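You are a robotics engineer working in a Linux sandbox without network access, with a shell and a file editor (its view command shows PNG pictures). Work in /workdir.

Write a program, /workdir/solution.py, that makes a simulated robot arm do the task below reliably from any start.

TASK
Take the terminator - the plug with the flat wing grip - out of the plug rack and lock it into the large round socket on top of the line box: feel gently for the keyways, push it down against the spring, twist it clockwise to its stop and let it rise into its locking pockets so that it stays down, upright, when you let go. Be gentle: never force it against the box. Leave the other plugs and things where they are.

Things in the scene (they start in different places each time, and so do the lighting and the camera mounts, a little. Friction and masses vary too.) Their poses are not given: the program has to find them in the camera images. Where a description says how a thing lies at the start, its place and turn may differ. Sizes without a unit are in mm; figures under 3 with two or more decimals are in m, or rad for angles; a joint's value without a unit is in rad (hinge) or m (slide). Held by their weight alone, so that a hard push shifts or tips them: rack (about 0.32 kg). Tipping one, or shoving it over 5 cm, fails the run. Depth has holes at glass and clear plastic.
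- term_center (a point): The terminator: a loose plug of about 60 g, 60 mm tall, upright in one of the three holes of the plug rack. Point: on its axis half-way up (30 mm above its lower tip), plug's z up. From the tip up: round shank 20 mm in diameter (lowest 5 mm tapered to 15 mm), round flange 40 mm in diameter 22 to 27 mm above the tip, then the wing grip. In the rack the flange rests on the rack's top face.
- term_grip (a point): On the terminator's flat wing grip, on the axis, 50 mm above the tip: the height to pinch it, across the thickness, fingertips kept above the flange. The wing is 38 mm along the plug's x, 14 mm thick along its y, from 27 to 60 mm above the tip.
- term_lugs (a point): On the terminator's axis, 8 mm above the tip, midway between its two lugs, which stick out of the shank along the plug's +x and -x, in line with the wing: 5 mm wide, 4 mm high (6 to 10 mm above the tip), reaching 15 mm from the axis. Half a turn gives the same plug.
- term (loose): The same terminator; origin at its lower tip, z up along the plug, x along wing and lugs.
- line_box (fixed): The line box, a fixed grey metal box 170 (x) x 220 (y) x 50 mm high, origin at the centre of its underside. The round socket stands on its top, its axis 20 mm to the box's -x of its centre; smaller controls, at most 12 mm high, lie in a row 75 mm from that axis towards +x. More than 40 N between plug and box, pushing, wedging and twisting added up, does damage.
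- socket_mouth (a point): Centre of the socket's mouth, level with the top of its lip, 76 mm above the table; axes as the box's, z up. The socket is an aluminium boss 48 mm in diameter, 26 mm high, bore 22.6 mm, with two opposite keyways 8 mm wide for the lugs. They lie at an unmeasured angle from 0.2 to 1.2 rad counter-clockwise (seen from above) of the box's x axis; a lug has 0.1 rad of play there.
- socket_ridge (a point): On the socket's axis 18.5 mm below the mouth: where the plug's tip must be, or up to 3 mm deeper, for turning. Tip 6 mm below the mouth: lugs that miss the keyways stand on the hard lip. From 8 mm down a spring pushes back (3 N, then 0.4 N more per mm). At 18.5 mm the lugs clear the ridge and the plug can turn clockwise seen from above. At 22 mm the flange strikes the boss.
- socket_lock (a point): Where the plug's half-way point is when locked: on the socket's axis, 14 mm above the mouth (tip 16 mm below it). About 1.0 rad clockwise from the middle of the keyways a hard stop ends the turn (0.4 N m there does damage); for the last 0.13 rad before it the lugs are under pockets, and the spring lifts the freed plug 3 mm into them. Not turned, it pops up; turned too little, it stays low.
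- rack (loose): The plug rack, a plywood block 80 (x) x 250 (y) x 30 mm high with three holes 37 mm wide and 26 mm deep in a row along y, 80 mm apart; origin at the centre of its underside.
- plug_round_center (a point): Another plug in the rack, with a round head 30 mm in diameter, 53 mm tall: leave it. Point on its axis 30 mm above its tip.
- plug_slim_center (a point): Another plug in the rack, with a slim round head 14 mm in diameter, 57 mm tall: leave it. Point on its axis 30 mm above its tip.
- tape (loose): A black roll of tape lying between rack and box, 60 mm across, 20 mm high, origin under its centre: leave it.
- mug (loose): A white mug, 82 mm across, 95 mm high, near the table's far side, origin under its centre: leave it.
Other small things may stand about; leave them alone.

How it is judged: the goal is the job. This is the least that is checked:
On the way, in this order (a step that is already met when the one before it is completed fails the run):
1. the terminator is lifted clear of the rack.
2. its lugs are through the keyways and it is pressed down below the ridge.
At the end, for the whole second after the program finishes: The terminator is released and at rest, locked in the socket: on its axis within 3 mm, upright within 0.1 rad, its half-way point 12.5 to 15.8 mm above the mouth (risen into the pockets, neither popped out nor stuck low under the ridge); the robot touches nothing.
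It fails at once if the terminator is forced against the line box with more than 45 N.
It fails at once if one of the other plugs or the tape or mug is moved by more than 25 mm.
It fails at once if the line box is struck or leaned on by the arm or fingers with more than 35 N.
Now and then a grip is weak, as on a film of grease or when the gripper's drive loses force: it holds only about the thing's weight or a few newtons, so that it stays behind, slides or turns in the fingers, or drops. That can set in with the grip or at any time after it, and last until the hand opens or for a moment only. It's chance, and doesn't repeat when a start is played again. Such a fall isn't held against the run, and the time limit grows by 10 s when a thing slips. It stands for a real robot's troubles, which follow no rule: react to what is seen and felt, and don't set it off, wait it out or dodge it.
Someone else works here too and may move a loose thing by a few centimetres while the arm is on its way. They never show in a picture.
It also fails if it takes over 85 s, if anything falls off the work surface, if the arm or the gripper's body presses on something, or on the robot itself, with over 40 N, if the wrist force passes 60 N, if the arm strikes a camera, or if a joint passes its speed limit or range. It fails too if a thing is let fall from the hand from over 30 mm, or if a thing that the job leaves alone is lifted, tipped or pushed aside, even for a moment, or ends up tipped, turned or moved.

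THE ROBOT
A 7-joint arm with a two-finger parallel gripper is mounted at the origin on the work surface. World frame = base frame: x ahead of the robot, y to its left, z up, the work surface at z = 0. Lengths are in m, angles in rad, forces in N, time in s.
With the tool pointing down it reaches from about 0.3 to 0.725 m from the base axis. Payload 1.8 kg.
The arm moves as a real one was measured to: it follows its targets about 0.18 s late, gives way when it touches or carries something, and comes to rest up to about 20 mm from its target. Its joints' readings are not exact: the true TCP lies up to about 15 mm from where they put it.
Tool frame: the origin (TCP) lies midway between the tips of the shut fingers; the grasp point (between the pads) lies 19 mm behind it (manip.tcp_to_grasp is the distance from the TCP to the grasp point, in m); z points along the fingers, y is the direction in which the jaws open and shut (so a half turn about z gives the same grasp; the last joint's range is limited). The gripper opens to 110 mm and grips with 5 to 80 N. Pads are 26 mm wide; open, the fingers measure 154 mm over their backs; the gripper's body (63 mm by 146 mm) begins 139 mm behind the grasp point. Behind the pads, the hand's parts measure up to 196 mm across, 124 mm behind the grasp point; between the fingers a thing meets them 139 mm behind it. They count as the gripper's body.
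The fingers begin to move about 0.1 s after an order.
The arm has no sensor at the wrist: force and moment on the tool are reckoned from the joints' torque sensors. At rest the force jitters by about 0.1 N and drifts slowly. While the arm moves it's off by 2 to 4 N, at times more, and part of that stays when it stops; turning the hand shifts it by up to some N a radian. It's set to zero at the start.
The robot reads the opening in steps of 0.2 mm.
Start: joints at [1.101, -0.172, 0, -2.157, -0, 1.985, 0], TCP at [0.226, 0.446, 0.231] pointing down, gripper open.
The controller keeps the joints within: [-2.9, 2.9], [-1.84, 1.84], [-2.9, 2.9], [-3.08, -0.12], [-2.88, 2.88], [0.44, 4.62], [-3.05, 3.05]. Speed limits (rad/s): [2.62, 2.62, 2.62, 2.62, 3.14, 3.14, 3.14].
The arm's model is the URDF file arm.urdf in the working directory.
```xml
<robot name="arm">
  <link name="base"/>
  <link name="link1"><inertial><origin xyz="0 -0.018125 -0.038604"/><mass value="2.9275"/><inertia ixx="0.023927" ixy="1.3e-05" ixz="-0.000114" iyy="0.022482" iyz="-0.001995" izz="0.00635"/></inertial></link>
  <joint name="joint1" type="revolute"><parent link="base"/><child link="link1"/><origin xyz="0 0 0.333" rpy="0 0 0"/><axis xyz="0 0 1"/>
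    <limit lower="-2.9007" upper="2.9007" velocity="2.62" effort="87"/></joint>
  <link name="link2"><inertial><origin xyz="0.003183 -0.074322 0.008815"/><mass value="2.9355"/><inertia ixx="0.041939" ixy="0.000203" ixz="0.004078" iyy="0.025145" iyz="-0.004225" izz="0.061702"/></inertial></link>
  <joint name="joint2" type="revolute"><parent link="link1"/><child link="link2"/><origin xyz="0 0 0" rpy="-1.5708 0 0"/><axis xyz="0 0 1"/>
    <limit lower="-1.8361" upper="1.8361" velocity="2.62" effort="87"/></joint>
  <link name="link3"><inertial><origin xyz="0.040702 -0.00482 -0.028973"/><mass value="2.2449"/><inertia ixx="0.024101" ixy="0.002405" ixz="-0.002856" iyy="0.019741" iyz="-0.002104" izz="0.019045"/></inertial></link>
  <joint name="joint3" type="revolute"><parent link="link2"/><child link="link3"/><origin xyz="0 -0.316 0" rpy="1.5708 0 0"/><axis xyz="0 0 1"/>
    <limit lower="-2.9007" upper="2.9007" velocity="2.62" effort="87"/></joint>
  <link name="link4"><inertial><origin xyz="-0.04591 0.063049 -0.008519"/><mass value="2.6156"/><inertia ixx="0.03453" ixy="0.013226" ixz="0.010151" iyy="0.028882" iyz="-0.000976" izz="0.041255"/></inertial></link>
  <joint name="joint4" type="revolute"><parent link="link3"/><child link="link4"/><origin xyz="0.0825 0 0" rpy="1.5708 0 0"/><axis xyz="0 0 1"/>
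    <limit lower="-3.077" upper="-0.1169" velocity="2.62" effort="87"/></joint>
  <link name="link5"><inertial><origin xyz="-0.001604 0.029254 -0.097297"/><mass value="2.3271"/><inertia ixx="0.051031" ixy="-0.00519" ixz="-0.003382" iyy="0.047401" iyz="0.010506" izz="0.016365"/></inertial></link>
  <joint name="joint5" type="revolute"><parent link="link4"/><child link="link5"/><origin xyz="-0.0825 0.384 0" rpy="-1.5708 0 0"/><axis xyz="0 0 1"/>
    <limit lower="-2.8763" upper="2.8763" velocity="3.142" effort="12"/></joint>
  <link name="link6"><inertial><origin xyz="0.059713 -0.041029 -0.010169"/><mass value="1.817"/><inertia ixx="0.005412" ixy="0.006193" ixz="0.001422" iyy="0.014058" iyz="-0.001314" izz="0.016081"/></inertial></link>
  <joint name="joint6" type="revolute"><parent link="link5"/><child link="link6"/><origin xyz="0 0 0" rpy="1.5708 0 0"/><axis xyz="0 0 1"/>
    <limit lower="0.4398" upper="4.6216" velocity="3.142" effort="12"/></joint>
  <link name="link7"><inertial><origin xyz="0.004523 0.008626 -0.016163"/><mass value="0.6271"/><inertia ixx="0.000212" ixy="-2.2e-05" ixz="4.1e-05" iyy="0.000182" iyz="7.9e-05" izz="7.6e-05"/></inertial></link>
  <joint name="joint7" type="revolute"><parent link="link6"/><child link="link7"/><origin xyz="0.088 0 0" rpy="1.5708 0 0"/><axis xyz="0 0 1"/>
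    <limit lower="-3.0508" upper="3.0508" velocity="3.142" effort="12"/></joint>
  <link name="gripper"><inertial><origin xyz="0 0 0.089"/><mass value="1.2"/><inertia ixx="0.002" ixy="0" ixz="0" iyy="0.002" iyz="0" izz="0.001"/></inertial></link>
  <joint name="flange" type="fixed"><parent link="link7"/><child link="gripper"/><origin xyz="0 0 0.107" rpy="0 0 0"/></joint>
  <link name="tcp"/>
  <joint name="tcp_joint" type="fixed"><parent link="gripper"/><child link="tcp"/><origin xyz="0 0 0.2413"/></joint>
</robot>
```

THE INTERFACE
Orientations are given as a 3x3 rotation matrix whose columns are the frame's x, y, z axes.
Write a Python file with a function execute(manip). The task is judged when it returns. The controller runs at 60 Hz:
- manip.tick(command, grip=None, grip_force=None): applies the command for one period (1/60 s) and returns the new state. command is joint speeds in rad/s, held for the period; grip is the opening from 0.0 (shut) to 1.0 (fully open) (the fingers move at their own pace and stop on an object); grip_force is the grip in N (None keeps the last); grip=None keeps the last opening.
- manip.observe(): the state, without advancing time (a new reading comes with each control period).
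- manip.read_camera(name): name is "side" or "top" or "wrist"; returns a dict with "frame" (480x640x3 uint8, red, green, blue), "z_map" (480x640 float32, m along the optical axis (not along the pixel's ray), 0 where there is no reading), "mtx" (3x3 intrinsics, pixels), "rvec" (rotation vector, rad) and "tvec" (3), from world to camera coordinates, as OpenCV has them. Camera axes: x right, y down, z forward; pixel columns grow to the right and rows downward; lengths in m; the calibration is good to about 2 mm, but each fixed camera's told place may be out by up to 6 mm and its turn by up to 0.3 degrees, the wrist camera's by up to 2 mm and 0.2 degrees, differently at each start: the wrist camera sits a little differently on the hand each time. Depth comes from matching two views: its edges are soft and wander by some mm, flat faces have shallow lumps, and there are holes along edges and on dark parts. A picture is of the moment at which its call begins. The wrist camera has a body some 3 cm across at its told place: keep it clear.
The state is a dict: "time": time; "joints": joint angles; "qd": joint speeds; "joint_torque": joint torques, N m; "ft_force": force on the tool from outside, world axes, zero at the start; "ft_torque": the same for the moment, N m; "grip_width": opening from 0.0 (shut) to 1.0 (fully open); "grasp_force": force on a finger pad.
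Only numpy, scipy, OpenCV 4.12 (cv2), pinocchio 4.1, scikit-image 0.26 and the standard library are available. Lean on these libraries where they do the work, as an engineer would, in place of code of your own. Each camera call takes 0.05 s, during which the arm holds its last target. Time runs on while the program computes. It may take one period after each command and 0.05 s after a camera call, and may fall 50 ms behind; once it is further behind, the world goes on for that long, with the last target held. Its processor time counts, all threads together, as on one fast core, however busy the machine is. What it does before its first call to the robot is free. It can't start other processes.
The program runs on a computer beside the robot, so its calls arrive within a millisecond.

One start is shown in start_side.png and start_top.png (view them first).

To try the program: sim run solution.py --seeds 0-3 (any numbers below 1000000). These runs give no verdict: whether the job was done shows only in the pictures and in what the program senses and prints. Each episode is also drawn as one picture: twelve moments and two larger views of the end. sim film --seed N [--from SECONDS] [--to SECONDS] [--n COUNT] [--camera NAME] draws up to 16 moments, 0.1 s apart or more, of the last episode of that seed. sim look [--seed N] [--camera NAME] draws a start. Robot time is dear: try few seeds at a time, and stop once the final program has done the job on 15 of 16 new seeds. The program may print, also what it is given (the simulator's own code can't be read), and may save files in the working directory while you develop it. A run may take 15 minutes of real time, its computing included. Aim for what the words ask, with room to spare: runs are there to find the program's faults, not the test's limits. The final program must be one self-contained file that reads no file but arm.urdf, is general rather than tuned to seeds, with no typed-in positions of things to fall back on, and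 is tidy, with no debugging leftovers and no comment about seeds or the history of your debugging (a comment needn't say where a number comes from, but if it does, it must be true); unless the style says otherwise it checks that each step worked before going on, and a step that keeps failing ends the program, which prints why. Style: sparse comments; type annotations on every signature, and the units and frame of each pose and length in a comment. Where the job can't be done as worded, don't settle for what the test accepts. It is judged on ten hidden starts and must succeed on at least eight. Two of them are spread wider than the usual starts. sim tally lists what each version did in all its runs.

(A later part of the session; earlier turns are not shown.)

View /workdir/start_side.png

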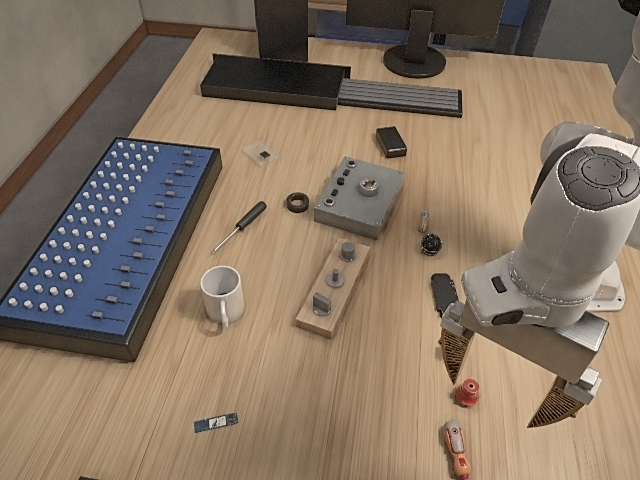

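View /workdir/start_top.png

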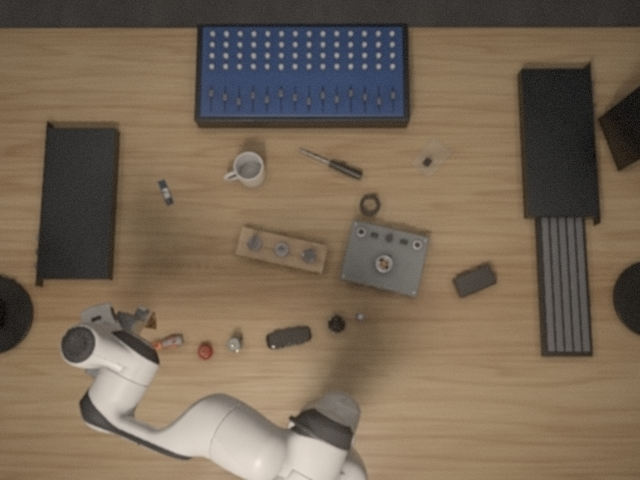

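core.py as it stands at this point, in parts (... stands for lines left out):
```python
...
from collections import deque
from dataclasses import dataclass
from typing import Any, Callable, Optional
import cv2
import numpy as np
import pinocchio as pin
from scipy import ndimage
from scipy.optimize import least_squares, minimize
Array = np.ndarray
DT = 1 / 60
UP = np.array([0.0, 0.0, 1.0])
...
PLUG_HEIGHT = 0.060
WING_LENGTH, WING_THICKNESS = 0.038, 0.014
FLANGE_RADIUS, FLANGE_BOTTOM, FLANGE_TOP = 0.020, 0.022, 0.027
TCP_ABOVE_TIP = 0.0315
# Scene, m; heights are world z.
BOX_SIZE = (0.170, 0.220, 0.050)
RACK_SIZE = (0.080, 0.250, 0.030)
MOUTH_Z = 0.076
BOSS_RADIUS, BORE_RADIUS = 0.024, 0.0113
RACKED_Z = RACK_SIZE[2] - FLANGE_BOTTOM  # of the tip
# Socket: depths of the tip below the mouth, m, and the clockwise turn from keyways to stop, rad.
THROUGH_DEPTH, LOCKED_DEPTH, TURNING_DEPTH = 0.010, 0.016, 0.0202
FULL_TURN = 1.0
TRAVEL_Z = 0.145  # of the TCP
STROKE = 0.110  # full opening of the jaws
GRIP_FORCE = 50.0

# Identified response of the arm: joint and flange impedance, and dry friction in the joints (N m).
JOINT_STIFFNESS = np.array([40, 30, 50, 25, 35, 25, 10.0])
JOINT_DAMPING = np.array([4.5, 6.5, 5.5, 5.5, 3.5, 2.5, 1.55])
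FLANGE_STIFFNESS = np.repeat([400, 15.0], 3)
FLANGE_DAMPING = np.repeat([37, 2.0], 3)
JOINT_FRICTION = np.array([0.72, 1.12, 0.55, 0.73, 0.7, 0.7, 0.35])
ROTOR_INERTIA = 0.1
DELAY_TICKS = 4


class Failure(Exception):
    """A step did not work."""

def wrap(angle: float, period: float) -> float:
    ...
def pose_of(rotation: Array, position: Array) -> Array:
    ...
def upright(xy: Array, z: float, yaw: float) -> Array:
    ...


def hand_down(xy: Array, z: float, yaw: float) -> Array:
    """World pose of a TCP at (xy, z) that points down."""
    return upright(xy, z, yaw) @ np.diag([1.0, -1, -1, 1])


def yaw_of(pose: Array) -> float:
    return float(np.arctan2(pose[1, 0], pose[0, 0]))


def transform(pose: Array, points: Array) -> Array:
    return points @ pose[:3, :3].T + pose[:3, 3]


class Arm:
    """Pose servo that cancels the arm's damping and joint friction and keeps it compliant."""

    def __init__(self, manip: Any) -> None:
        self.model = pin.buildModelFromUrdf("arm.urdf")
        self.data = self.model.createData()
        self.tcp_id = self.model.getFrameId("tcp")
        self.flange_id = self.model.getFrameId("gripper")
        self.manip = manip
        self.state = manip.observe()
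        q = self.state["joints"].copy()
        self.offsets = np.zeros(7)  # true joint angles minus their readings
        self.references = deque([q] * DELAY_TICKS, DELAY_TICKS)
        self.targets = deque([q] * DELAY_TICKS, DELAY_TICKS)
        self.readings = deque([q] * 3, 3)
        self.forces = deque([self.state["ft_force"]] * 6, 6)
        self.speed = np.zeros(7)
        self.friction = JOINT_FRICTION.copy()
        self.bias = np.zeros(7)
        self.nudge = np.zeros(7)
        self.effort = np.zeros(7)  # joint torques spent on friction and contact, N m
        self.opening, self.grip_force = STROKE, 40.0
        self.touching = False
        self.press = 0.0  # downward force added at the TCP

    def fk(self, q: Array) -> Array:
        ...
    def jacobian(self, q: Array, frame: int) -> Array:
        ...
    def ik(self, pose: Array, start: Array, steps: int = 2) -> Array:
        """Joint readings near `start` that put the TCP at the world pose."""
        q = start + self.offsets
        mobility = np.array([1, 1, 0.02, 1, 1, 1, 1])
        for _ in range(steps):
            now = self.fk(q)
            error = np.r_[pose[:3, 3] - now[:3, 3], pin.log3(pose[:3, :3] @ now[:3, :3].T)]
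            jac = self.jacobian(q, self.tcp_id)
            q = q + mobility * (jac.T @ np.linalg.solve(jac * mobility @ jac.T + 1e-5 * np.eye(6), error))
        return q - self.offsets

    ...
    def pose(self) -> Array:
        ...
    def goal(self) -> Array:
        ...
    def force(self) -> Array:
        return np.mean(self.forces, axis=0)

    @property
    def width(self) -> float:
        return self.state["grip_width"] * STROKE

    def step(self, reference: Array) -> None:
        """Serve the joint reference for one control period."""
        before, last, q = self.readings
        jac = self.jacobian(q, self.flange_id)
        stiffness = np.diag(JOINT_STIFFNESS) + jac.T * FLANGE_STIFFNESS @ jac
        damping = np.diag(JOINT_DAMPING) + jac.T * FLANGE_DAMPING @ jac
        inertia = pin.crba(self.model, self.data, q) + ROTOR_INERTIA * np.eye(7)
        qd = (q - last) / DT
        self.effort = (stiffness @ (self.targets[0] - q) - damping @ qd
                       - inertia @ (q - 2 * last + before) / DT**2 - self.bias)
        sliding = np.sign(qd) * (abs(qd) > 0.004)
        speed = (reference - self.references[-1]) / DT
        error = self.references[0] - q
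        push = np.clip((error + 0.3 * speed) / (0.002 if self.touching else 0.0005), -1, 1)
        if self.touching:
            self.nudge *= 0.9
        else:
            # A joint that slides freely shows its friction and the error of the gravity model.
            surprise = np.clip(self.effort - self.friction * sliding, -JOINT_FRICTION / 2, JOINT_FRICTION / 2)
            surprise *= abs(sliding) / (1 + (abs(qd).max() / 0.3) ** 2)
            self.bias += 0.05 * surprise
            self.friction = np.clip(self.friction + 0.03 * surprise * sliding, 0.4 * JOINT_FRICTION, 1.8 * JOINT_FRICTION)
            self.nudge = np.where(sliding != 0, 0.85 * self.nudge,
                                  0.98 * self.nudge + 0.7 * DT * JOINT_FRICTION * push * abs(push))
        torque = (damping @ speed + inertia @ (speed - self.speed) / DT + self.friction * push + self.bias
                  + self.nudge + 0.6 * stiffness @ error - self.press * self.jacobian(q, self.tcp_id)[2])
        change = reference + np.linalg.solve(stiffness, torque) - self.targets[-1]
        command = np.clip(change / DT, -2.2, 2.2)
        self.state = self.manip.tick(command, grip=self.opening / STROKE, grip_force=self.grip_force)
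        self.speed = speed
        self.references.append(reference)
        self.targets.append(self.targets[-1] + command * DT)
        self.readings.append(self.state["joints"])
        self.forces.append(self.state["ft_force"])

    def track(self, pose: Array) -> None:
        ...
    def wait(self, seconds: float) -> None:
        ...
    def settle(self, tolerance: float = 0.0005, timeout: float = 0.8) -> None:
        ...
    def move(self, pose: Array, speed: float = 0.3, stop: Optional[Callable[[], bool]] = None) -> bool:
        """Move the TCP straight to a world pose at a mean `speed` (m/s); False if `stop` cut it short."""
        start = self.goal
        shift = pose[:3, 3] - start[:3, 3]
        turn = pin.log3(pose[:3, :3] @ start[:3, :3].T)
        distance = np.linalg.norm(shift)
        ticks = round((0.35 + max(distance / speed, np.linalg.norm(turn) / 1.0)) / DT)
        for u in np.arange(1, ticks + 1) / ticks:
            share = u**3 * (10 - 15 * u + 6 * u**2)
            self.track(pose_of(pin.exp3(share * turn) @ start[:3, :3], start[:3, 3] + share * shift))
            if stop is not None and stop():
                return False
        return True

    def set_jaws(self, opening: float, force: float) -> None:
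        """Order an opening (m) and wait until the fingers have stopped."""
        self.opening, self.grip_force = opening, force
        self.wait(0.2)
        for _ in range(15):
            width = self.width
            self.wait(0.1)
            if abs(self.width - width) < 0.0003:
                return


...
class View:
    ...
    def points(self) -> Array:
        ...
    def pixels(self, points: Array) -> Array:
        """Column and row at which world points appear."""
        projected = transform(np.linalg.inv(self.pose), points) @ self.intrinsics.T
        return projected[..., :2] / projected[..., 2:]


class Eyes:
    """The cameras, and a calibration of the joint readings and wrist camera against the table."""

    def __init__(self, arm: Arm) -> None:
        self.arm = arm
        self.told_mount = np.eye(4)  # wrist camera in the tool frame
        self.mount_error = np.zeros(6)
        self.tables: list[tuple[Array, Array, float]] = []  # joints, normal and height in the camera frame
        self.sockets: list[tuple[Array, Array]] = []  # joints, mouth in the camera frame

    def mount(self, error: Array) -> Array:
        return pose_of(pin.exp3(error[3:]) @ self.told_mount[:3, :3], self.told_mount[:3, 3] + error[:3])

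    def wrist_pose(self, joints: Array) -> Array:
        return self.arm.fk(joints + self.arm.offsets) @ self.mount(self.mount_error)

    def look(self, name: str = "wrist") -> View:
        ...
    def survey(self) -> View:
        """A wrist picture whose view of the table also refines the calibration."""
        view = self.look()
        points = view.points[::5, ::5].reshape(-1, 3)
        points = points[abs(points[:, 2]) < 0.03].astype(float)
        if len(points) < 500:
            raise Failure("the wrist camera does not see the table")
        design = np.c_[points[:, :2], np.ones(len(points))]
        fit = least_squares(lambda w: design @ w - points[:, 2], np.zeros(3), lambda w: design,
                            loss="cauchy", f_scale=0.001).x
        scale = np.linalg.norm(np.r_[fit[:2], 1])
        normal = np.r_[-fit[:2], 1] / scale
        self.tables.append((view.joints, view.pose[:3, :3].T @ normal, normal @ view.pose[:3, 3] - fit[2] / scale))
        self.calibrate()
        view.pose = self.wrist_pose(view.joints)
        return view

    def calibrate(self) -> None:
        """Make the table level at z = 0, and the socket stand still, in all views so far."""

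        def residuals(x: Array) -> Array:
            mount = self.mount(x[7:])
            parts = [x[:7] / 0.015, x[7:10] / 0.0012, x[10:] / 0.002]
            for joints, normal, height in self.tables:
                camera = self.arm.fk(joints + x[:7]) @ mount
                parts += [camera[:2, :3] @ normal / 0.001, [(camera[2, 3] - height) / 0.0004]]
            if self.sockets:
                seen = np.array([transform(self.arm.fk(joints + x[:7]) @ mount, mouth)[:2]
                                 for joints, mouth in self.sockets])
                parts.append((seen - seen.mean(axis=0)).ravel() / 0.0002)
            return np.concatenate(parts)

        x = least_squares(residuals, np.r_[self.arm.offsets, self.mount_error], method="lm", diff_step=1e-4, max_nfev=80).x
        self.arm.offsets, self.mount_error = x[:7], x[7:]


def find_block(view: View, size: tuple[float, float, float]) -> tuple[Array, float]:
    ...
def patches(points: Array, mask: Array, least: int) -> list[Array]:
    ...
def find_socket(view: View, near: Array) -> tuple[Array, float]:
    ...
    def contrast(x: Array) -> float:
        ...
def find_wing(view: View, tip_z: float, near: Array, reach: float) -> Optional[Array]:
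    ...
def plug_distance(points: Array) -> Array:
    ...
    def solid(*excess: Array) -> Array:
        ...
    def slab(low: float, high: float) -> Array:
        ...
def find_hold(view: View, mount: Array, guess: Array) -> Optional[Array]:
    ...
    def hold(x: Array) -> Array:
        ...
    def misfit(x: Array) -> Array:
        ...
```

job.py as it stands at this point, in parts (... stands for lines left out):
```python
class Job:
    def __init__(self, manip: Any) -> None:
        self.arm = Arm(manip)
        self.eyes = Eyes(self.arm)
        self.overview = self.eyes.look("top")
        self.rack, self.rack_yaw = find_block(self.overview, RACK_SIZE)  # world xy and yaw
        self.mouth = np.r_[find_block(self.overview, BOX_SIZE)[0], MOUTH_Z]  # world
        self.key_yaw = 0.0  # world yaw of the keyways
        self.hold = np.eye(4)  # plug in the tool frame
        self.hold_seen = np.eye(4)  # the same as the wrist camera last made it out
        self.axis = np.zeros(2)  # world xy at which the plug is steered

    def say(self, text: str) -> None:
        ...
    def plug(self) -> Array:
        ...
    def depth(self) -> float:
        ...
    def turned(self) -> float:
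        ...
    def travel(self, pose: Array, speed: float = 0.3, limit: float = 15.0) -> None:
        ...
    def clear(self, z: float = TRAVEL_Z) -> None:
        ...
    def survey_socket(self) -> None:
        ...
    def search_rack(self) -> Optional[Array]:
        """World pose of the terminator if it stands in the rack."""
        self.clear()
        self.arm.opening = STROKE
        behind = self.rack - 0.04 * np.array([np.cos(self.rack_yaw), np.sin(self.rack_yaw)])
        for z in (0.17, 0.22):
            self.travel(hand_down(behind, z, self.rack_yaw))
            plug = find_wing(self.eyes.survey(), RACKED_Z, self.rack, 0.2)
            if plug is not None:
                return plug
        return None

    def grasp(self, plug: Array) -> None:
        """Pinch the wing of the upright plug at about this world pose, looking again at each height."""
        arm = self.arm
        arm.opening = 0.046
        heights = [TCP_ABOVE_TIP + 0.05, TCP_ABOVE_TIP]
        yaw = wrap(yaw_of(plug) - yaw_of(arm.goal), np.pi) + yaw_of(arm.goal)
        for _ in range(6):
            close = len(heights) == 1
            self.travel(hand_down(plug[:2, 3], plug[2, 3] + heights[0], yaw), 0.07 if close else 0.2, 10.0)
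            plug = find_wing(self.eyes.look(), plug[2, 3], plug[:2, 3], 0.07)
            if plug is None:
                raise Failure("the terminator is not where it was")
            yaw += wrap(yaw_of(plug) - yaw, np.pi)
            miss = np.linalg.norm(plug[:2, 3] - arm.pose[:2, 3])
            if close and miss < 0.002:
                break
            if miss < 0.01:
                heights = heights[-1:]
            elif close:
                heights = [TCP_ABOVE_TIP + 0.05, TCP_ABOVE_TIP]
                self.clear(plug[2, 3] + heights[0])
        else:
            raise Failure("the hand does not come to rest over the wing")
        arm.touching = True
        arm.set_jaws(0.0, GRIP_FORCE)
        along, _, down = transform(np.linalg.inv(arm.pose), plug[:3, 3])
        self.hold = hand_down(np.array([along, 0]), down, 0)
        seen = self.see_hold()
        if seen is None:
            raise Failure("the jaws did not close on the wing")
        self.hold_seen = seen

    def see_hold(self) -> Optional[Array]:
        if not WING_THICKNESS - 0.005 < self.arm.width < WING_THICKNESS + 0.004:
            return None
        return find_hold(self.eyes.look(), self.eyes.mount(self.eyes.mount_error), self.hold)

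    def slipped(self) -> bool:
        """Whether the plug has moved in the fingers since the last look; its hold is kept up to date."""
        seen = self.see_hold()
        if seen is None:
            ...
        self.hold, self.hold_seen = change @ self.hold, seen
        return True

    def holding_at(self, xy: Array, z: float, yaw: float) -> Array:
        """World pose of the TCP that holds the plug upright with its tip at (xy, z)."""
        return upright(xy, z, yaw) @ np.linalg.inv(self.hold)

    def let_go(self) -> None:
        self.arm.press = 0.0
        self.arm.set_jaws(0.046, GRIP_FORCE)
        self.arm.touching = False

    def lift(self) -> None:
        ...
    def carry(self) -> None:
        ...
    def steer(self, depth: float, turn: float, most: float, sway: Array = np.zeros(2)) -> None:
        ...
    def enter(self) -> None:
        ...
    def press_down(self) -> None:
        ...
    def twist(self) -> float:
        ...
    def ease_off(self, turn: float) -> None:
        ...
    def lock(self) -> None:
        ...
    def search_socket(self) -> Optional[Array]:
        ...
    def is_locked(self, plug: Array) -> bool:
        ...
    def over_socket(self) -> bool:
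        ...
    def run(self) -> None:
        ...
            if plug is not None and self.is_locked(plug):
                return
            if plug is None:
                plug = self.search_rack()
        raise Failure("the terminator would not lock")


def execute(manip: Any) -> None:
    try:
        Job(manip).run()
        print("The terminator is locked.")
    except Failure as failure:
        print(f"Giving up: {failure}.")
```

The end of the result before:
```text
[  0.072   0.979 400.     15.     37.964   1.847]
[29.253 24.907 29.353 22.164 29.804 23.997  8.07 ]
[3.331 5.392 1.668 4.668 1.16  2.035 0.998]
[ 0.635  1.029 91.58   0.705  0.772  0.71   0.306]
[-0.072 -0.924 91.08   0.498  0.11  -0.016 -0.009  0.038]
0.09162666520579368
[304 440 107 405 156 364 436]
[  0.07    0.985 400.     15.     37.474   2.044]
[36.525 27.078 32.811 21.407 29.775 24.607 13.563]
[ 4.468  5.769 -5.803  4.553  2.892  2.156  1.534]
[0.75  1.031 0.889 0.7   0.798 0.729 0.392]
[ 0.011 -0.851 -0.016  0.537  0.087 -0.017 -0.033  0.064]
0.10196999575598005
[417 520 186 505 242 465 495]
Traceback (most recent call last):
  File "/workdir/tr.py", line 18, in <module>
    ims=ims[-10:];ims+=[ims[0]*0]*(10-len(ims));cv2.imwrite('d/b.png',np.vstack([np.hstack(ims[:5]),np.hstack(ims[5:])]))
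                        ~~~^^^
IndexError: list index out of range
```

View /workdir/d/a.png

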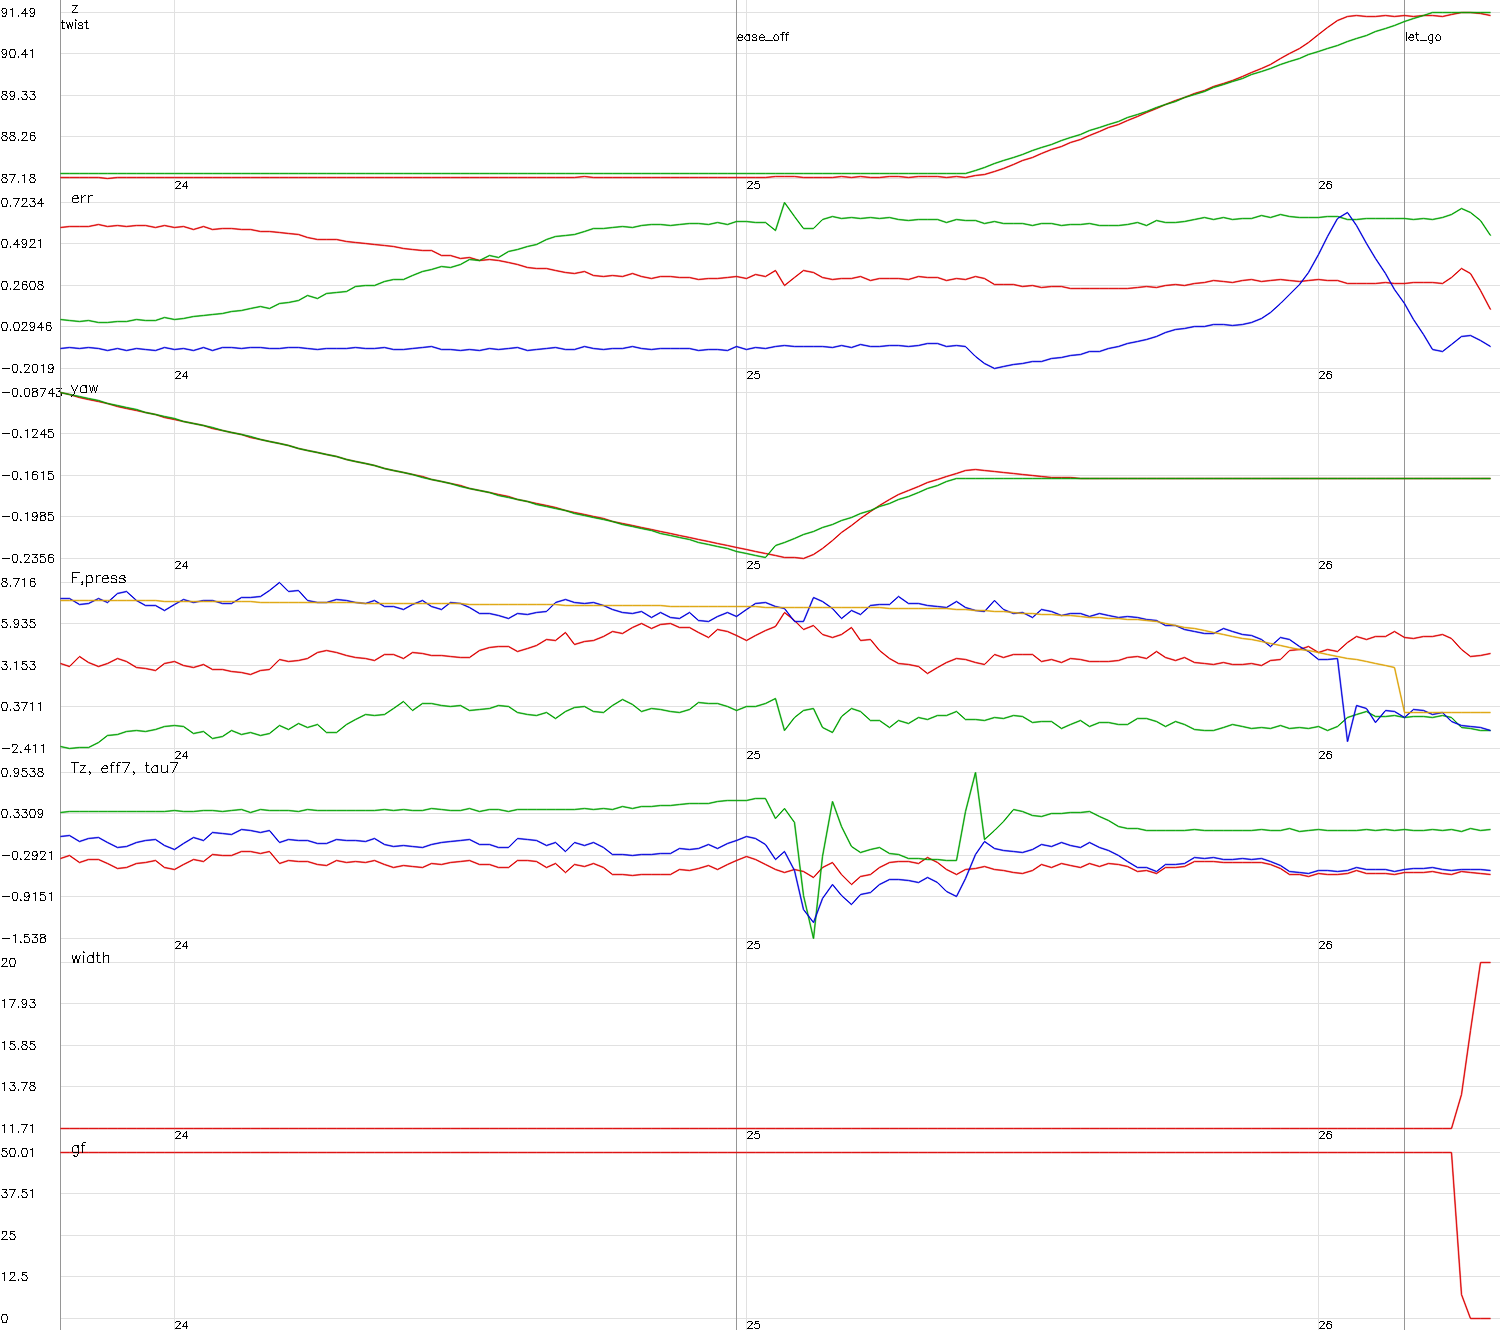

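```bash
cd /workdir; python3 - <<'E'
s=open('core.py').read()
def rep(a,b):
    global s
    assert a in s,a
    s=s.replace(a,b)
rep('[40, 30, 50, 25, 35, 25, 10.0]','[35, 28, 45, 23, 32, 25, 10.0]')
rep('[4.5, 6.5, 5.5, 5.5, 3.5, 2.5, 1.55]','[4.2, 6, 5, 5, 3, 2.25, 1.45]')
rep('ROTOR_INERTIA = 0.1','ROTOR_INERTIA = 0.06')
rep('self.targets = deque([q] * DELAY_TICKS, DELAY_TICKS)','self.targets = deque([q] * (DELAY_TICKS + 1), DELAY_TICKS + 1)')
rep('''        torque = (damping @ speed + inertia @ (speed - self.speed) / DT + self''','''        acceleration = np.clip((speed - self.speed) / DT, -5, 5)
        torque = (damping @ speed + inertia @ acceleration + self''')
rep('''self.friction * push + self.bias
''','''self.friction * push + self.bias
''')
rep('''        ticks = round((0.35 + max(distance / speed, np.linalg.norm(turn) / 1.0)) / DT)
        for u in np.arange(1, ticks + 1) / ticks:
            share = u**3 * (10 - 15 * u + 6 * u**2)
''','''        for share in smooth_steps(0.35 + max(distance / speed, np.linalg.norm(turn) / TURN_RATE)):
''')
rep('''    def set_jaws(''','''    def swing(self, joints: Array) -> None:
        """Move to the given joint readings along a straight line in joint space."""
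        start = self.references[-1]
        for share in smooth_steps(0.5 + abs(joints - start).max() / TURN_RATE):
            self.step(start + share * (joints - start))
        self.settle()

    def set_jaws(''')
rep('''class Arm:''','''def smooth_steps(seconds: float) -> Array:
    """Minimum-jerk progress from 0 to 1, one value for each control period."""
    u = np.linspace(0, 1, round(seconds / DT) + 1)[1:]
    return u**3 * (10 - 15 * u + 6 * u**2)


class Arm:''')
rep('GRIP_FORCE = 50.0\n','GRIP_FORCE = 50.0\nTURN_RATE = 1.0  # mean, rad/s\n')
rep('THROUGH_DEPTH, LOCKED_DEPTH, TURNING_DEPTH = 0.010, 0.016, 0.0202','LIP_DEPTH, SPRING_DEPTH, THROUGH_DEPTH, LOCKED_DEPTH, TURNING_DEPTH = 0.006, 0.008, 0.010, 0.016, 0.0202')
rep('''            q = q + mobility * (jac.T @ np.linalg.solve(jac * mobility @ jac.T + 1e-5 * np.eye(6), error))
''','''            change = mobility * (jac.T @ np.linalg.solve(jac * mobility @ jac.T + 1e-5 * np.eye(6), error))
            q = q + change / max(1, abs(change).max() / 0.3)
''')
rep('''    def mount(self''','''    def mount(self''')
rep('''        self.sockets: list''','''        self.surveys: list[View] = []
        self.sockets: list''')
rep('''        self.calibrate()
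        view.pose = self.wrist_pose(view.joints)
        return view''','''        self.surveys.append(view)
        self.calibrate()
        return view''')
rep('''        self.arm.offsets, self.mount_error = x[:7], x[7:]
''','''        self.arm.offsets, self.mount_error = x[:7], x[7:]
        for view in self.surveys:
            view.pose = self.wrist_pose(view.joints)
''')
rep('''        return projected[..., :2] / projected[..., 2:]
''','''        return projected[..., :2] / projected[..., 2:]

    def saw_through(self, points: Array, margin: float, spread: int) -> Array:
        """Which world points were empty space here, by `margin` (m) and for `spread` pixels around."""
        depth = np.nan_to_num(self.local[..., 2])
        nearest = cv2.erode(cv2.medianBlur(depth, 3), np.ones((2 * spread + 1,) * 2))
        cols, rows = self.pixels(points).T
        behind = ndimage.map_coordinates(nearest, [rows, cols], order=0)
        return behind > transform(np.linalg.inv(self.pose), points)[:, 2] + margin
''')
s+='''def fit_plug(points: Array, guess: Array, scale: float, steps: int) -> tuple[Array, float]:
    """World pose of the plug near `guess` that fits world points, and the share of them on its surface."""
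    middle = upright(np.zeros(2), PLUG_HEIGHT / 2, 0)
    local = transform(np.linalg.inv(guess @ middle), points)

    def shift(x: Array) -> Array:
        return pose_of(pin.exp3(40 * x[3:]), x[:3])

    fit = least_squares(lambda x: plug_distance(transform(middle @ shift(x), local)), np.zeros(6),
                        loss="soft_l1", f_scale=scale, x_scale=0.005, max_nfev=steps, gtol=None)
    pose = guess @ middle @ np.linalg.inv(middle @ shift(fit.x))
    return pose, float(np.mean(np.exp(-((fit.fun / 0.0015) ** 2))))


def find_fallen(view: View, earlier: list[View], overview: View) -> Optional[Array]:
    """World pose of the terminator in any attitude, among what has appeared since the earlier views."""
    points = view.points[::2, ::2]
    depth = view.local[::2, ::2, 2]
    solid = (points[..., 2] > 0.004) & (points[..., 2] < 0.135) & (np.hypot(*np.gradient(depth)) < 0.0025)
    new = np.zeros_like(solid)
    new[solid] = np.any([old.saw_through(points[solid], 0.004, 3) for old in earlier]
                        + [overview.saw_through(points[solid], 0.015, 5)], axis=0)
    labels, count = ndimage.label(ndimage.binary_dilation(ndimage.binary_opening(new), iterations=3))
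    blobs = [points[new & (labels == n)].astype(float) for n in range(1, count + 1)]
    blobs = [blob for blob in blobs if len(blob) > 120 and np.ptp(blob[:, :2], axis=0).max() < 0.1]
    best, best_share = None, 0.6
    for blob in sorted(blobs, key=len)[-3:]:
        centre = blob.mean(axis=0) - 0.008 * UP
        fits = []
        for yaw in np.arange(6) * np.pi / 3:
            for pitch, roll in ((0.2, 0), (1.1, 0), (1.1, np.pi / 2), (1.9, np.pi / 2)):
                rotation = pin.exp3(UP * yaw) @ pin.exp3(np.array([0, pitch, 0])) @ pin.exp3(UP * roll)
                guess = pose_of(rotation, centre - 0.6 * PLUG_HEIGHT * rotation[:, 2])
                fits.append(fit_plug(blob[:: len(blob) // 100], guess, 0.002, 12))
        for guess, _ in sorted(fits, key=lambda fit: fit[1])[-3:]:
            pose, share = fit_plug(blob, guess, 0.0005, 30)
            print('   fit', len(blob), round(share, 3), pose[:3, 3], pose[2, :3])
            if share > best_share:
                best, best_share = pose, share
    return best


def thinned(points: Array, cell: float) -> Array:
    """One of the points from each cubic cell (m)."""
    keys = np.round(points / cell).astype(np.int64) @ [1 << 40, 1 << 20, 1]
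    return points[np.unique(keys, return_index=True)[1]]


def hand_is_clear(pose: Array, opening: float, obstacles: Array) -> bool:
    """Whether the hand at a world pose, with its jaws `opening` (m) apart, misses the table and world points."""
    gap = opening / 2
    boxes = [((-0.04, -0.105, -0.25), (0.04, 0.105, -0.12)), ((0.03, -0.065, -0.26), (0.095, 0.045, -0.195))]
    for near, far, thickness in ((0.0, -0.03, 0.010), (-0.03, -0.12, 0.027)):
        boxes += [((-0.014, gap, far), (0.014, gap + thickness, near)), ((-0.014, -gap - thickness, far), (0.014, -gap, near))]
    local = transform(np.linalg.inv(pose), obstacles)
    for low, high in np.array(boxes):
        lowest = pose[2, 3] + np.minimum(pose[2, :3] * low, pose[2, :3] * high).sum()
        if lowest < 0 or ((local > low) & (local < high)).all(axis=1).any():
            return False
    return True


'''
rep('''    def step(self''','''    def reach(self, pose: Array) -> Optional[Array]:
        """Joint readings for a world pose of the TCP, if the arm gets there well clear of its limits and base."""
        x, y = pose[:2, 3]
        azimuth = np.arctan2(y, x)
        level = np.cross(UP, pose[:3, 1])
        spin = wrap(azimuth - np.arctan2(level[1], level[0]), 2 * np.pi)
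        q = self.ik(pose, np.array([azimuth, 0.3, 0, -2.0, 0, 2.3, spin]), 40)
        inside = (q > self.model.lowerPositionLimit + 0.15).all() and (q < self.model.upperPositionLimit - 0.15).all()
        if not inside or abs(self.fk(q + self.offsets) - pose).max() > 0.001:
            return None
        wrist = self.data.oMi[5].translation
        dexterity = np.linalg.svd(np.delete(self.jacobian(q, self.tcp_id), 2, axis=1), compute_uv=False)[-1]
        return q if np.hypot(*wrist[:2]) > 0.26 and wrist[2] > 0.17 and dexterity > 0.05 else None

    def step(self''')
open('core.py','w').write(s)

s=open('job.py').read()
rep('''        self.axis = np.zeros(2)  # world xy at which the plug is steered
''','''        self.home = np.eye(4)  # world pose in which the plug stood in the rack
        self.axis = np.zeros(2)  # world xy on which the plug is steered into the socket
        self.aim_depth, self.aim_turn = 0.0, 0.0
''')
rep('''            if plug is not None:
                return plug
        return None

    def grasp''','''            if plug is not None:
                return plug
        return None

    def grasp''')
rep('''        yaw = wrap(yaw_of(plug) - yaw_of(arm.goal), np.pi) + yaw_of(arm.goal)
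''','''        usual = self.key_yaw - FULL_TURN / 2
        yaw = usual + wrap(yaw_of(plug) - usual, np.pi)
        if np.linalg.norm(plug[:2, 3] - arm.goal[:2, 3]) > 0.15:
            self.travel(hand_down(plug[:2, 3], TRAVEL_Z, yaw))
''')
rep('''        self.hold_seen = seen

    def see_hold''','''        self.hold_seen = seen
        if self.grip_is_slack():
            raise Failure("the grip is weak")

    def grip_is_slack(self) -> bool:
        return self.arm.state["grasp_force"] < GRIP_FORCE / 2

    def is_empty(self) -> bool:
        return self.arm.width < WING_THICKNESS / 2

    def see_hold''')
s=s[:s.index('    def let_go')]+'''    def let_go(self, opening: float = 0.046) -> None:
        self.arm.press = 0.0
        self.arm.set_jaws(opening, GRIP_FORCE)
        self.arm.touching = False

    def lower_onto(self, pose: Array) -> None:
        """Lower the TCP slowly towards a world pose until the plug is carried by what lies under it."""
        arm = self.arm
        resting = arm.force
        arm.touching = True
        if not arm.move(pose, 0.03, lambda: arm.force[2] - resting[2] > 5):
            arm.move(arm.pose)
        arm.wait(0.1)

    def lift(self) -> None:
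        """Draw the plug up to travelling height, checking half-way that it comes along."""
        arm = self.arm
        start = self.plug
        arm.touching = False
        for z in (start[2, 3] + 0.018, max(TRAVEL_Z - TCP_ABOVE_TIP, start[2, 3] + 0.03)):
            firm = arm.move(self.holding_at(start[:2, 3], z, yaw_of(start)), 0.12, self.grip_is_slack)
            arm.wait(0.1)
            if self.slipped() or not firm:
                raise Failure("the grip is weak")

    def carry(self) -> bool:
        """Bring the tip to just above the mouth with the lugs over the keyways; returns whether the grip held."""
        if not self.arm.move(self.holding_at(self.mouth, TRAVEL_Z - TCP_ABOVE_TIP, self.key_yaw), 0.3, self.is_empty):
            raise Failure("the terminator fell out of the hand")
        firm = not self.slipped()
        for _ in range(3):
            self.travel(self.holding_at(self.mouth, MOUTH_Z + 0.005, self.key_yaw), 0.08, 10.0)
            if not self.slipped():
                break
            firm = False
        return firm and not self.grip_is_slack()

    def take_aim(self) -> None:
        self.arm.touching = True
        self.aim_depth, self.aim_turn = self.depth, self.turned

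    def steer(self, depth: float, spin: float, most: float, sway: Optional[Array] = None) -> None:
        """One period of leading the tip towards `depth` (m), turning `spin` rad/s clockwise, pressing up to `most` N."""
        arm = self.arm
        now = self.depth
        self.aim_depth += np.clip(np.clip(depth, now - 0.002, now + 0.002) - self.aim_depth, -0.012 * DT, 0.012 * DT)
        self.aim_turn += spin * DT
        arm.press = float(np.clip(arm.press + 4000 * DT * (self.aim_depth - now), 0, most))
        xy = self.axis if sway is None else self.axis + sway
        arm.track(self.holding_at(xy, MOUTH_Z - self.aim_depth, self.key_yaw - self.aim_turn))

    def check_contact(self) -> None:
        if np.linalg.norm(self.arm.force) > 22:
            raise Failure("the plug binds in the socket")
        if self.is_empty():
            raise Failure("the terminator fell out of the hand")

    def enter(self) -> None:
        """Lower the plug lightly; if the lip stops it, rock and sway it until the lugs drop into the keyways."""
        light = 5.5
        self.axis = self.mouth[:2]
        self.take_aim()
        feeling = 0.0
        for _ in range(round(10 / DT)):
            if self.depth > THROUGH_DEPTH:
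                break
            if feeling > 0 or (self.arm.press >= light and abs(self.aim_turn) < 0.02):
                feeling += DT
            grown = max(feeling - 0.3, 0)
            rock = min(0.08 * grown, 0.3) * np.sin(2.5 * grown)
            radius = min(0.0015 * grown, 0.002 if self.depth > LIP_DEPTH - 0.002 else 0.006)
            sway = radius * np.array([np.cos(6 * grown), np.sin(6 * grown)])
            self.steer(TURNING_DEPTH, np.clip((rock - self.aim_turn) / DT, -0.5, 0.5), light, sway)
            self.check_contact()
        else:
            raise Failure(f"no keyways felt, {1000 * self.depth:.1f} mm down")
        if feeling > 0.6:
            self.say(f"felt for the keyways for {feeling:.1f} s")
            self.axis, self.key_yaw = self.plug[:2, 3], self.key_yaw - self.turned
            self.take_aim()

    def press_down(self) -> None:
        for _ in range(round(3 / DT)):
            self.steer(TURNING_DEPTH, 0, 12.0)
            self.check_contact()
            if self.depth > TURNING_DEPTH - 0.0005:
                break
        else:
            raise Failure(f"the plug sticks {1000 * self.depth:.1f} mm down")
        if self.slipped():
            raise Failure("the grip is weak")

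    def twist(self) -> None:
        """Turn clockwise until the last joint's effort rises at the stop, then unwind the pads."""
        arm = self.arm
        spin, efforts = 0.0, []
        while True:
            spin = min(spin + DT, np.clip(2 * (FULL_TURN - 0.08 - self.aim_turn), 0.12, 0.4))
            self.steer(TURNING_DEPTH, spin, 12.0)
            self.check_contact()
            efforts.append(arm.effort[6] - arm.friction[6])
            running = min(np.median(efforts[15:]), 0.1) if len(efforts) > 30 else 0.1
            if len(efforts) > 10 and np.median(efforts[-3:]) > running + 0.11:
                break
            if self.aim_turn > FULL_TURN + 0.3:
                raise Failure("no stop was felt")
        self.say(f"the turn ends after {self.turned:.2f} rad, {1000 * self.depth:.1f} mm down")
        for _ in range(round(0.3 / DT)):
            self.steer(TURNING_DEPTH, -0.21, 12.0)

    def ease_up(self) -> None:
        """Follow the plug up until the lugs or the end of the spring's stroke take the load off the hand."""
        self.axis = self.plug[:2, 3]
        self.take_aim()
        for _ in range(round(2 / DT)):
            if self.depth < SPRING_DEPTH + 0.0005 or self.arm.press == 0 and self.aim_depth < self.depth - 0.0015:
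                break
            self.steer(SPRING_DEPTH, 0, 12.0)
        self.arm.press = 0.0
        self.arm.move(self.arm.pose)

    def put_down(self) -> None:
        """Let go of the plug where it is supported: in the socket if it is in there, or else in the rack."""
        arm = self.arm
        if not self.is_empty() and arm.opening == 0:
            if self.over_socket() and self.depth > LIP_DEPTH - 0.002:
                self.ease_up()
            elif not arm.touching or self.over_socket():
                arm.press, arm.touching = 0.0, False
                xy, z, yaw = self.home[:2, 3], self.home[2, 3], yaw_of(self.plug)
                if np.linalg.norm(self.plug[:2, 3] - xy) > 0.01:
                    self.clear(arm.goal[2, 3] + max(0.0, TRAVEL_Z - TCP_ABOVE_TIP - self.plug[2, 3]))
                    arm.move(self.holding_at(xy, TRAVEL_Z - TCP_ABOVE_TIP, yaw), 0.3, self.is_empty)
                if self.plug[2, 3] > z + 0.035 and not self.is_empty():
                    arm.move(self.holding_at(xy, z + 0.03, yaw), 0.12, self.is_empty)
                if not self.is_empty():
                    self.lower_onto(self.holding_at(xy, z, yaw))
        if self.is_empty():
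            self.clear(arm.goal[2, 3] + 0.03)
        self.let_go()

    def search_socket(self) -> Optional[Array]:
        """World pose of the terminator if it stands in the socket."""
        self.clear(0.15)
        self.travel(hand_down(self.mouth, 0.15, yaw_of(self.arm.goal)))
        return find_wing(self.eyes.look(), MOUTH_Z - 0.012, self.mouth, 0.012)

    def search_around(self) -> Array:
        """World pose of a terminator that was lost near the hand."""
        arm = self.arm
        lost = arm.goal[:2, 3]
        self.clear(0.17)
        arm.opening = STROKE
        for offset in ((-0.04, 0), (-0.14, 0), (-0.04, 0.15), (-0.04, -0.15)):
            self.travel(hand_down(lost + offset, 0.19, 0))
            view = self.eyes.look()
            plug = find_wing(view, RACKED_Z, self.rack, 0.2)
            if plug is not None:
                return plug
            plug = find_fallen(view, self.eyes.surveys, self.overview)
            if plug is not None:
                return plug
        raise Failure("the terminator is not in sight")

    def plan_righting(self, plug: Array, obstacles: Array) -> tuple[Array, Array]:
        """World poses of the TCP that take a fallen plug with the hand leaning one way and rack it leaning the other."""
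        arm = self.arm
        axis = plug[:3, 2]
        across = np.cross(UP, axis) / np.linalg.norm(np.cross(UP, axis))
        tilt = np.arccos(axis[2])
        pinch = transform(plug, UP * 0.04)
        floor = np.percentile(obstacles[np.linalg.norm(obstacles[:, :2] - pinch[:2], axis=1) < 0.05, 2], 20)
        stood = pose_of(pin.exp3(-tilt * across) @ plug[:3, :3], np.zeros(3))
        obstacles = obstacles[obstacles[:, 2] > 0.006]

        def feasible(pose: Array, hover: Array) -> bool:
            return (arm.reach(pose) is not None and arm.reach(hover) is not None
                    and all(hand_is_clear(pose + u * (hover - pose), RIGHTING_GAP, obstacles) for u in (0, 0.15, 0.4, 0.7)))

        for lean in sorted(np.arange(0, 1.1, 0.1), key=lambda lean: abs(lean - tilt / 2)):
            for side in (1, -1):
                fingers = -pin.exp3(lean * across) @ UP
                take = pose_of(np.c_[np.cross(side * across, fingers), side * across, fingers], pinch + 0.008 * fingers)
                take[2, 3] = max(take[2, 3], floor + 0.003 + 0.014 * np.sin(lean))
                if tilt - lean > 1.25 or not feasible(take, raised(take, HOVER_Z)):
                    continue
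                gives = [upright(self.home[:2, 3], RACKED_Z + 0.012, yaw) @ stood @ np.linalg.inv(plug) @ take
                         for yaw in np.arange(16) * np.pi / 8]
                gives = [give for give in gives if feasible(give, raised(give, HOVER_Z))]
                if gives:
                    start = arm.reach(raised(take, HOVER_Z))
                    return take, min(gives, key=lambda give: np.linalg.norm(arm.reach(raised(give, HOVER_Z)) - start))
        raise Failure("the hand has no room to stand the fallen terminator up")

    def stand_up(self, plug: Array) -> None:
        """Put a fallen plug, at about this world pose, back in its hole."""
        arm, eyes = self.arm, self.eyes
        self.say(f"the terminator lies at {plug[:3, 3].round(3)}, tilted {np.arccos(plug[2, 2]):.2f} rad")
        self.travel(hand_down(transform(plug, UP * 0.035)[:2] - [0.03, 0], 0.15, 0))
        view = eyes.look()
        closer = find_fallen(view, eyes.surveys, self.overview)
        plug = plug if closer is None else closer
        seen = np.concatenate([v.points[::3, ::3].reshape(-1, 3) for v in (view, eyes.surveys[0], eyes.surveys[-1])])
        far = self.overview.points[::2, ::2].reshape(-1, 3)
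        seen = np.r_[seen[seen[:, 2] < 0.11], far[(far[:, 2] > 0.075) & (far[:, 2] < 0.13) & (far[:, 0] > 0.45)]]
        seen = thinned(seen, 0.006)
        itself = (plug_distance(transform(np.linalg.inv(plug), seen)) < 0.007) | (np.linalg.norm(seen[:, :2] - self.home[:2, 3], axis=1) < 0.028)
        take, give = self.plan_righting(plug, seen[~itself])
        arm.opening = RIGHTING_GAP
        try:
            arm.swing(arm.reach(raised(take, HOVER_Z)))
            self.travel(raised(take, take[2, 3] + 0.04), 0.15, 10.0)
            self.travel(take, 0.05, 10.0)
            arm.touching = True
            arm.set_jaws(0.0, GRIP_FORCE)
            arm.touching = False
            self.clear(HOVER_Z)
            if not self.is_empty():
                arm.swing(arm.reach(raised(give, HOVER_Z)))
            if not self.is_empty():
                arm.move(raised(give, give[2, 3] + 0.025), 0.12)
                arm.settle()
                self.lower_onto(raised(give, give[2, 3] - 0.01))
        except Failure as failure:
            self.say(str(failure))
        self.let_go(RIGHTING_GAP)
        self.clear(HOVER_Z)
        arm.swing(arm.reach(hand_down(arm.goal[:2, 3] - [0.04, 0], HOVER_Z, 0)))

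    def is_locked(self, plug: Array) -> bool:
        depth = MOUTH_Z - plug[2, 3]
        turn = FULL_TURN + wrap(self.key_yaw - FULL_TURN - yaw_of(plug), np.pi)
        self.say(f"the free plug stands {1000 * depth:.1f} mm down, turned {turn:.2f} rad")
        return abs(depth - LOCKED_DEPTH) < 0.0014 and abs(turn - FULL_TURN) < 0.3

    def over_socket(self) -> bool:
        return np.linalg.norm(self.arm.pose[:2, 3] - self.mouth[:2]) < 0.03

    def attempt(self, plug: Array) -> None:
        """Take the upright plug at this world pose as far towards locked as it goes, and let go of it."""
        try:
            self.grasp(plug)
            if self.over_socket():
                self.enter()
            else:
                if np.linalg.norm(plug[:2, 3] - self.rack) < 0.16 and abs(plug[2, 3] - RACKED_Z) < 0.004:
                    self.home = self.plug
                self.lift()
                firm = self.carry()
                self.enter()
                if not firm:
                    raise Failure("the grip has to be renewed")
            self.press_down()
            self.twist()
        except Failure as failure:
            self.say(str(failure))
        self.put_down()

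    def run(self) -> None:
        self.survey_socket()
        plug = self.search_rack()
        if plug is None:
            raise Failure("the terminator is not in the rack")
        self.home = plug
        for _ in range(5):
            if plug[2, 2] > np.cos(0.25):
                self.attempt(plug)
            else:
                self.stand_up(plug)
            plug = self.search_socket() if self.over_socket() else None
            if plug is None:
                plug = self.search_around()
            elif self.is_locked(plug):
                return
        raise Failure("the terminator would not lock")


'''+s[s.index('def execute'):]
open('job.py','w').write(s)
s=open('core.py').read()
rep('TRAVEL_Z = 0.145  # of the TCP','TRAVEL_Z, HOVER_Z = 0.145, 0.18  # of the TCP, pointing down and leaning')
rep('GRIP_FORCE = 50.0\n','RIGHTING_GAP = 0.056  # opening around a fallen plug\nGRIP_FORCE = 50.0\n')
rep('def yaw_of','''def raised(pose: Array, z: float) -> Array:
    """The same world pose at height z."""
    return pose_of(pose[:3, :3], np.r_[pose[:2, 3], z])


def yaw_of''')
open('core.py','w').write(s)
E
cat > hook_drop.py <<'E'
import time as _t
_st={'n':0,'at':25+_t.time_ns()//1000%45}
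def _hook(r,tag,k):
    if tag=='carry' or _st['n']>=_st['at']:
        _st['n']+=1
        if _st['n']==_st['at']:print('INJECT drop',_st['at'])
        if _st['at']<=_st['n']<_st['at']+14:k['grip']=.2
E
cat > t_reach.py <<'E'
from core import *
class F:
    def observe(s):return dict(joints=np.zeros(7),ft_force=np.zeros(3))
a=Arm(F())
for p in [(.42,0.1),(.52,-.2),(.6,.3),(.66,0)]:
  for lean in(.5,.9,1.1):
    out=''
    for az in np.arange(16)*np.pi/8:
        n=0
        for s in(0,np.pi):
            R=pin.exp3(UP*az)@pin.exp3(np.array([0,-lean,0]))@hand_down(np.zeros(2),0,s)[:3,:3]
            n+=all(a.reach(pose_of(R,np.r_[p,z])) is not None for z in(.015,.18))
        out+=str(n)
    print(p,lean,out)
E
time python3 t_reach.py
```

```text
(0.42, 0.1) 0.5 0002222211222220
(0.42, 0.1) 0.9 0002222211222220
(0.42, 0.1) 1.1 0001222211222220
(0.52, -0.2) 0.5 2222222112222221
(0.52, -0.2) 0.9 2222200000222220
(0.52, -0.2) 1.1 1222200000222210
(0.6, 0.3) 0.5 2022222000002222
(0.6, 0.3) 0.9 2022220000000222
(0.6, 0.3) 1.1 2012220000000222
(0.66, 0) 0.5 0222220000022222
(0.66, 0) 0.9 0222200000002222
(0.66, 0) 1.1 0222200000002222

real	0m1.264s
user	0m1.678s
sys	0m0.081s
```

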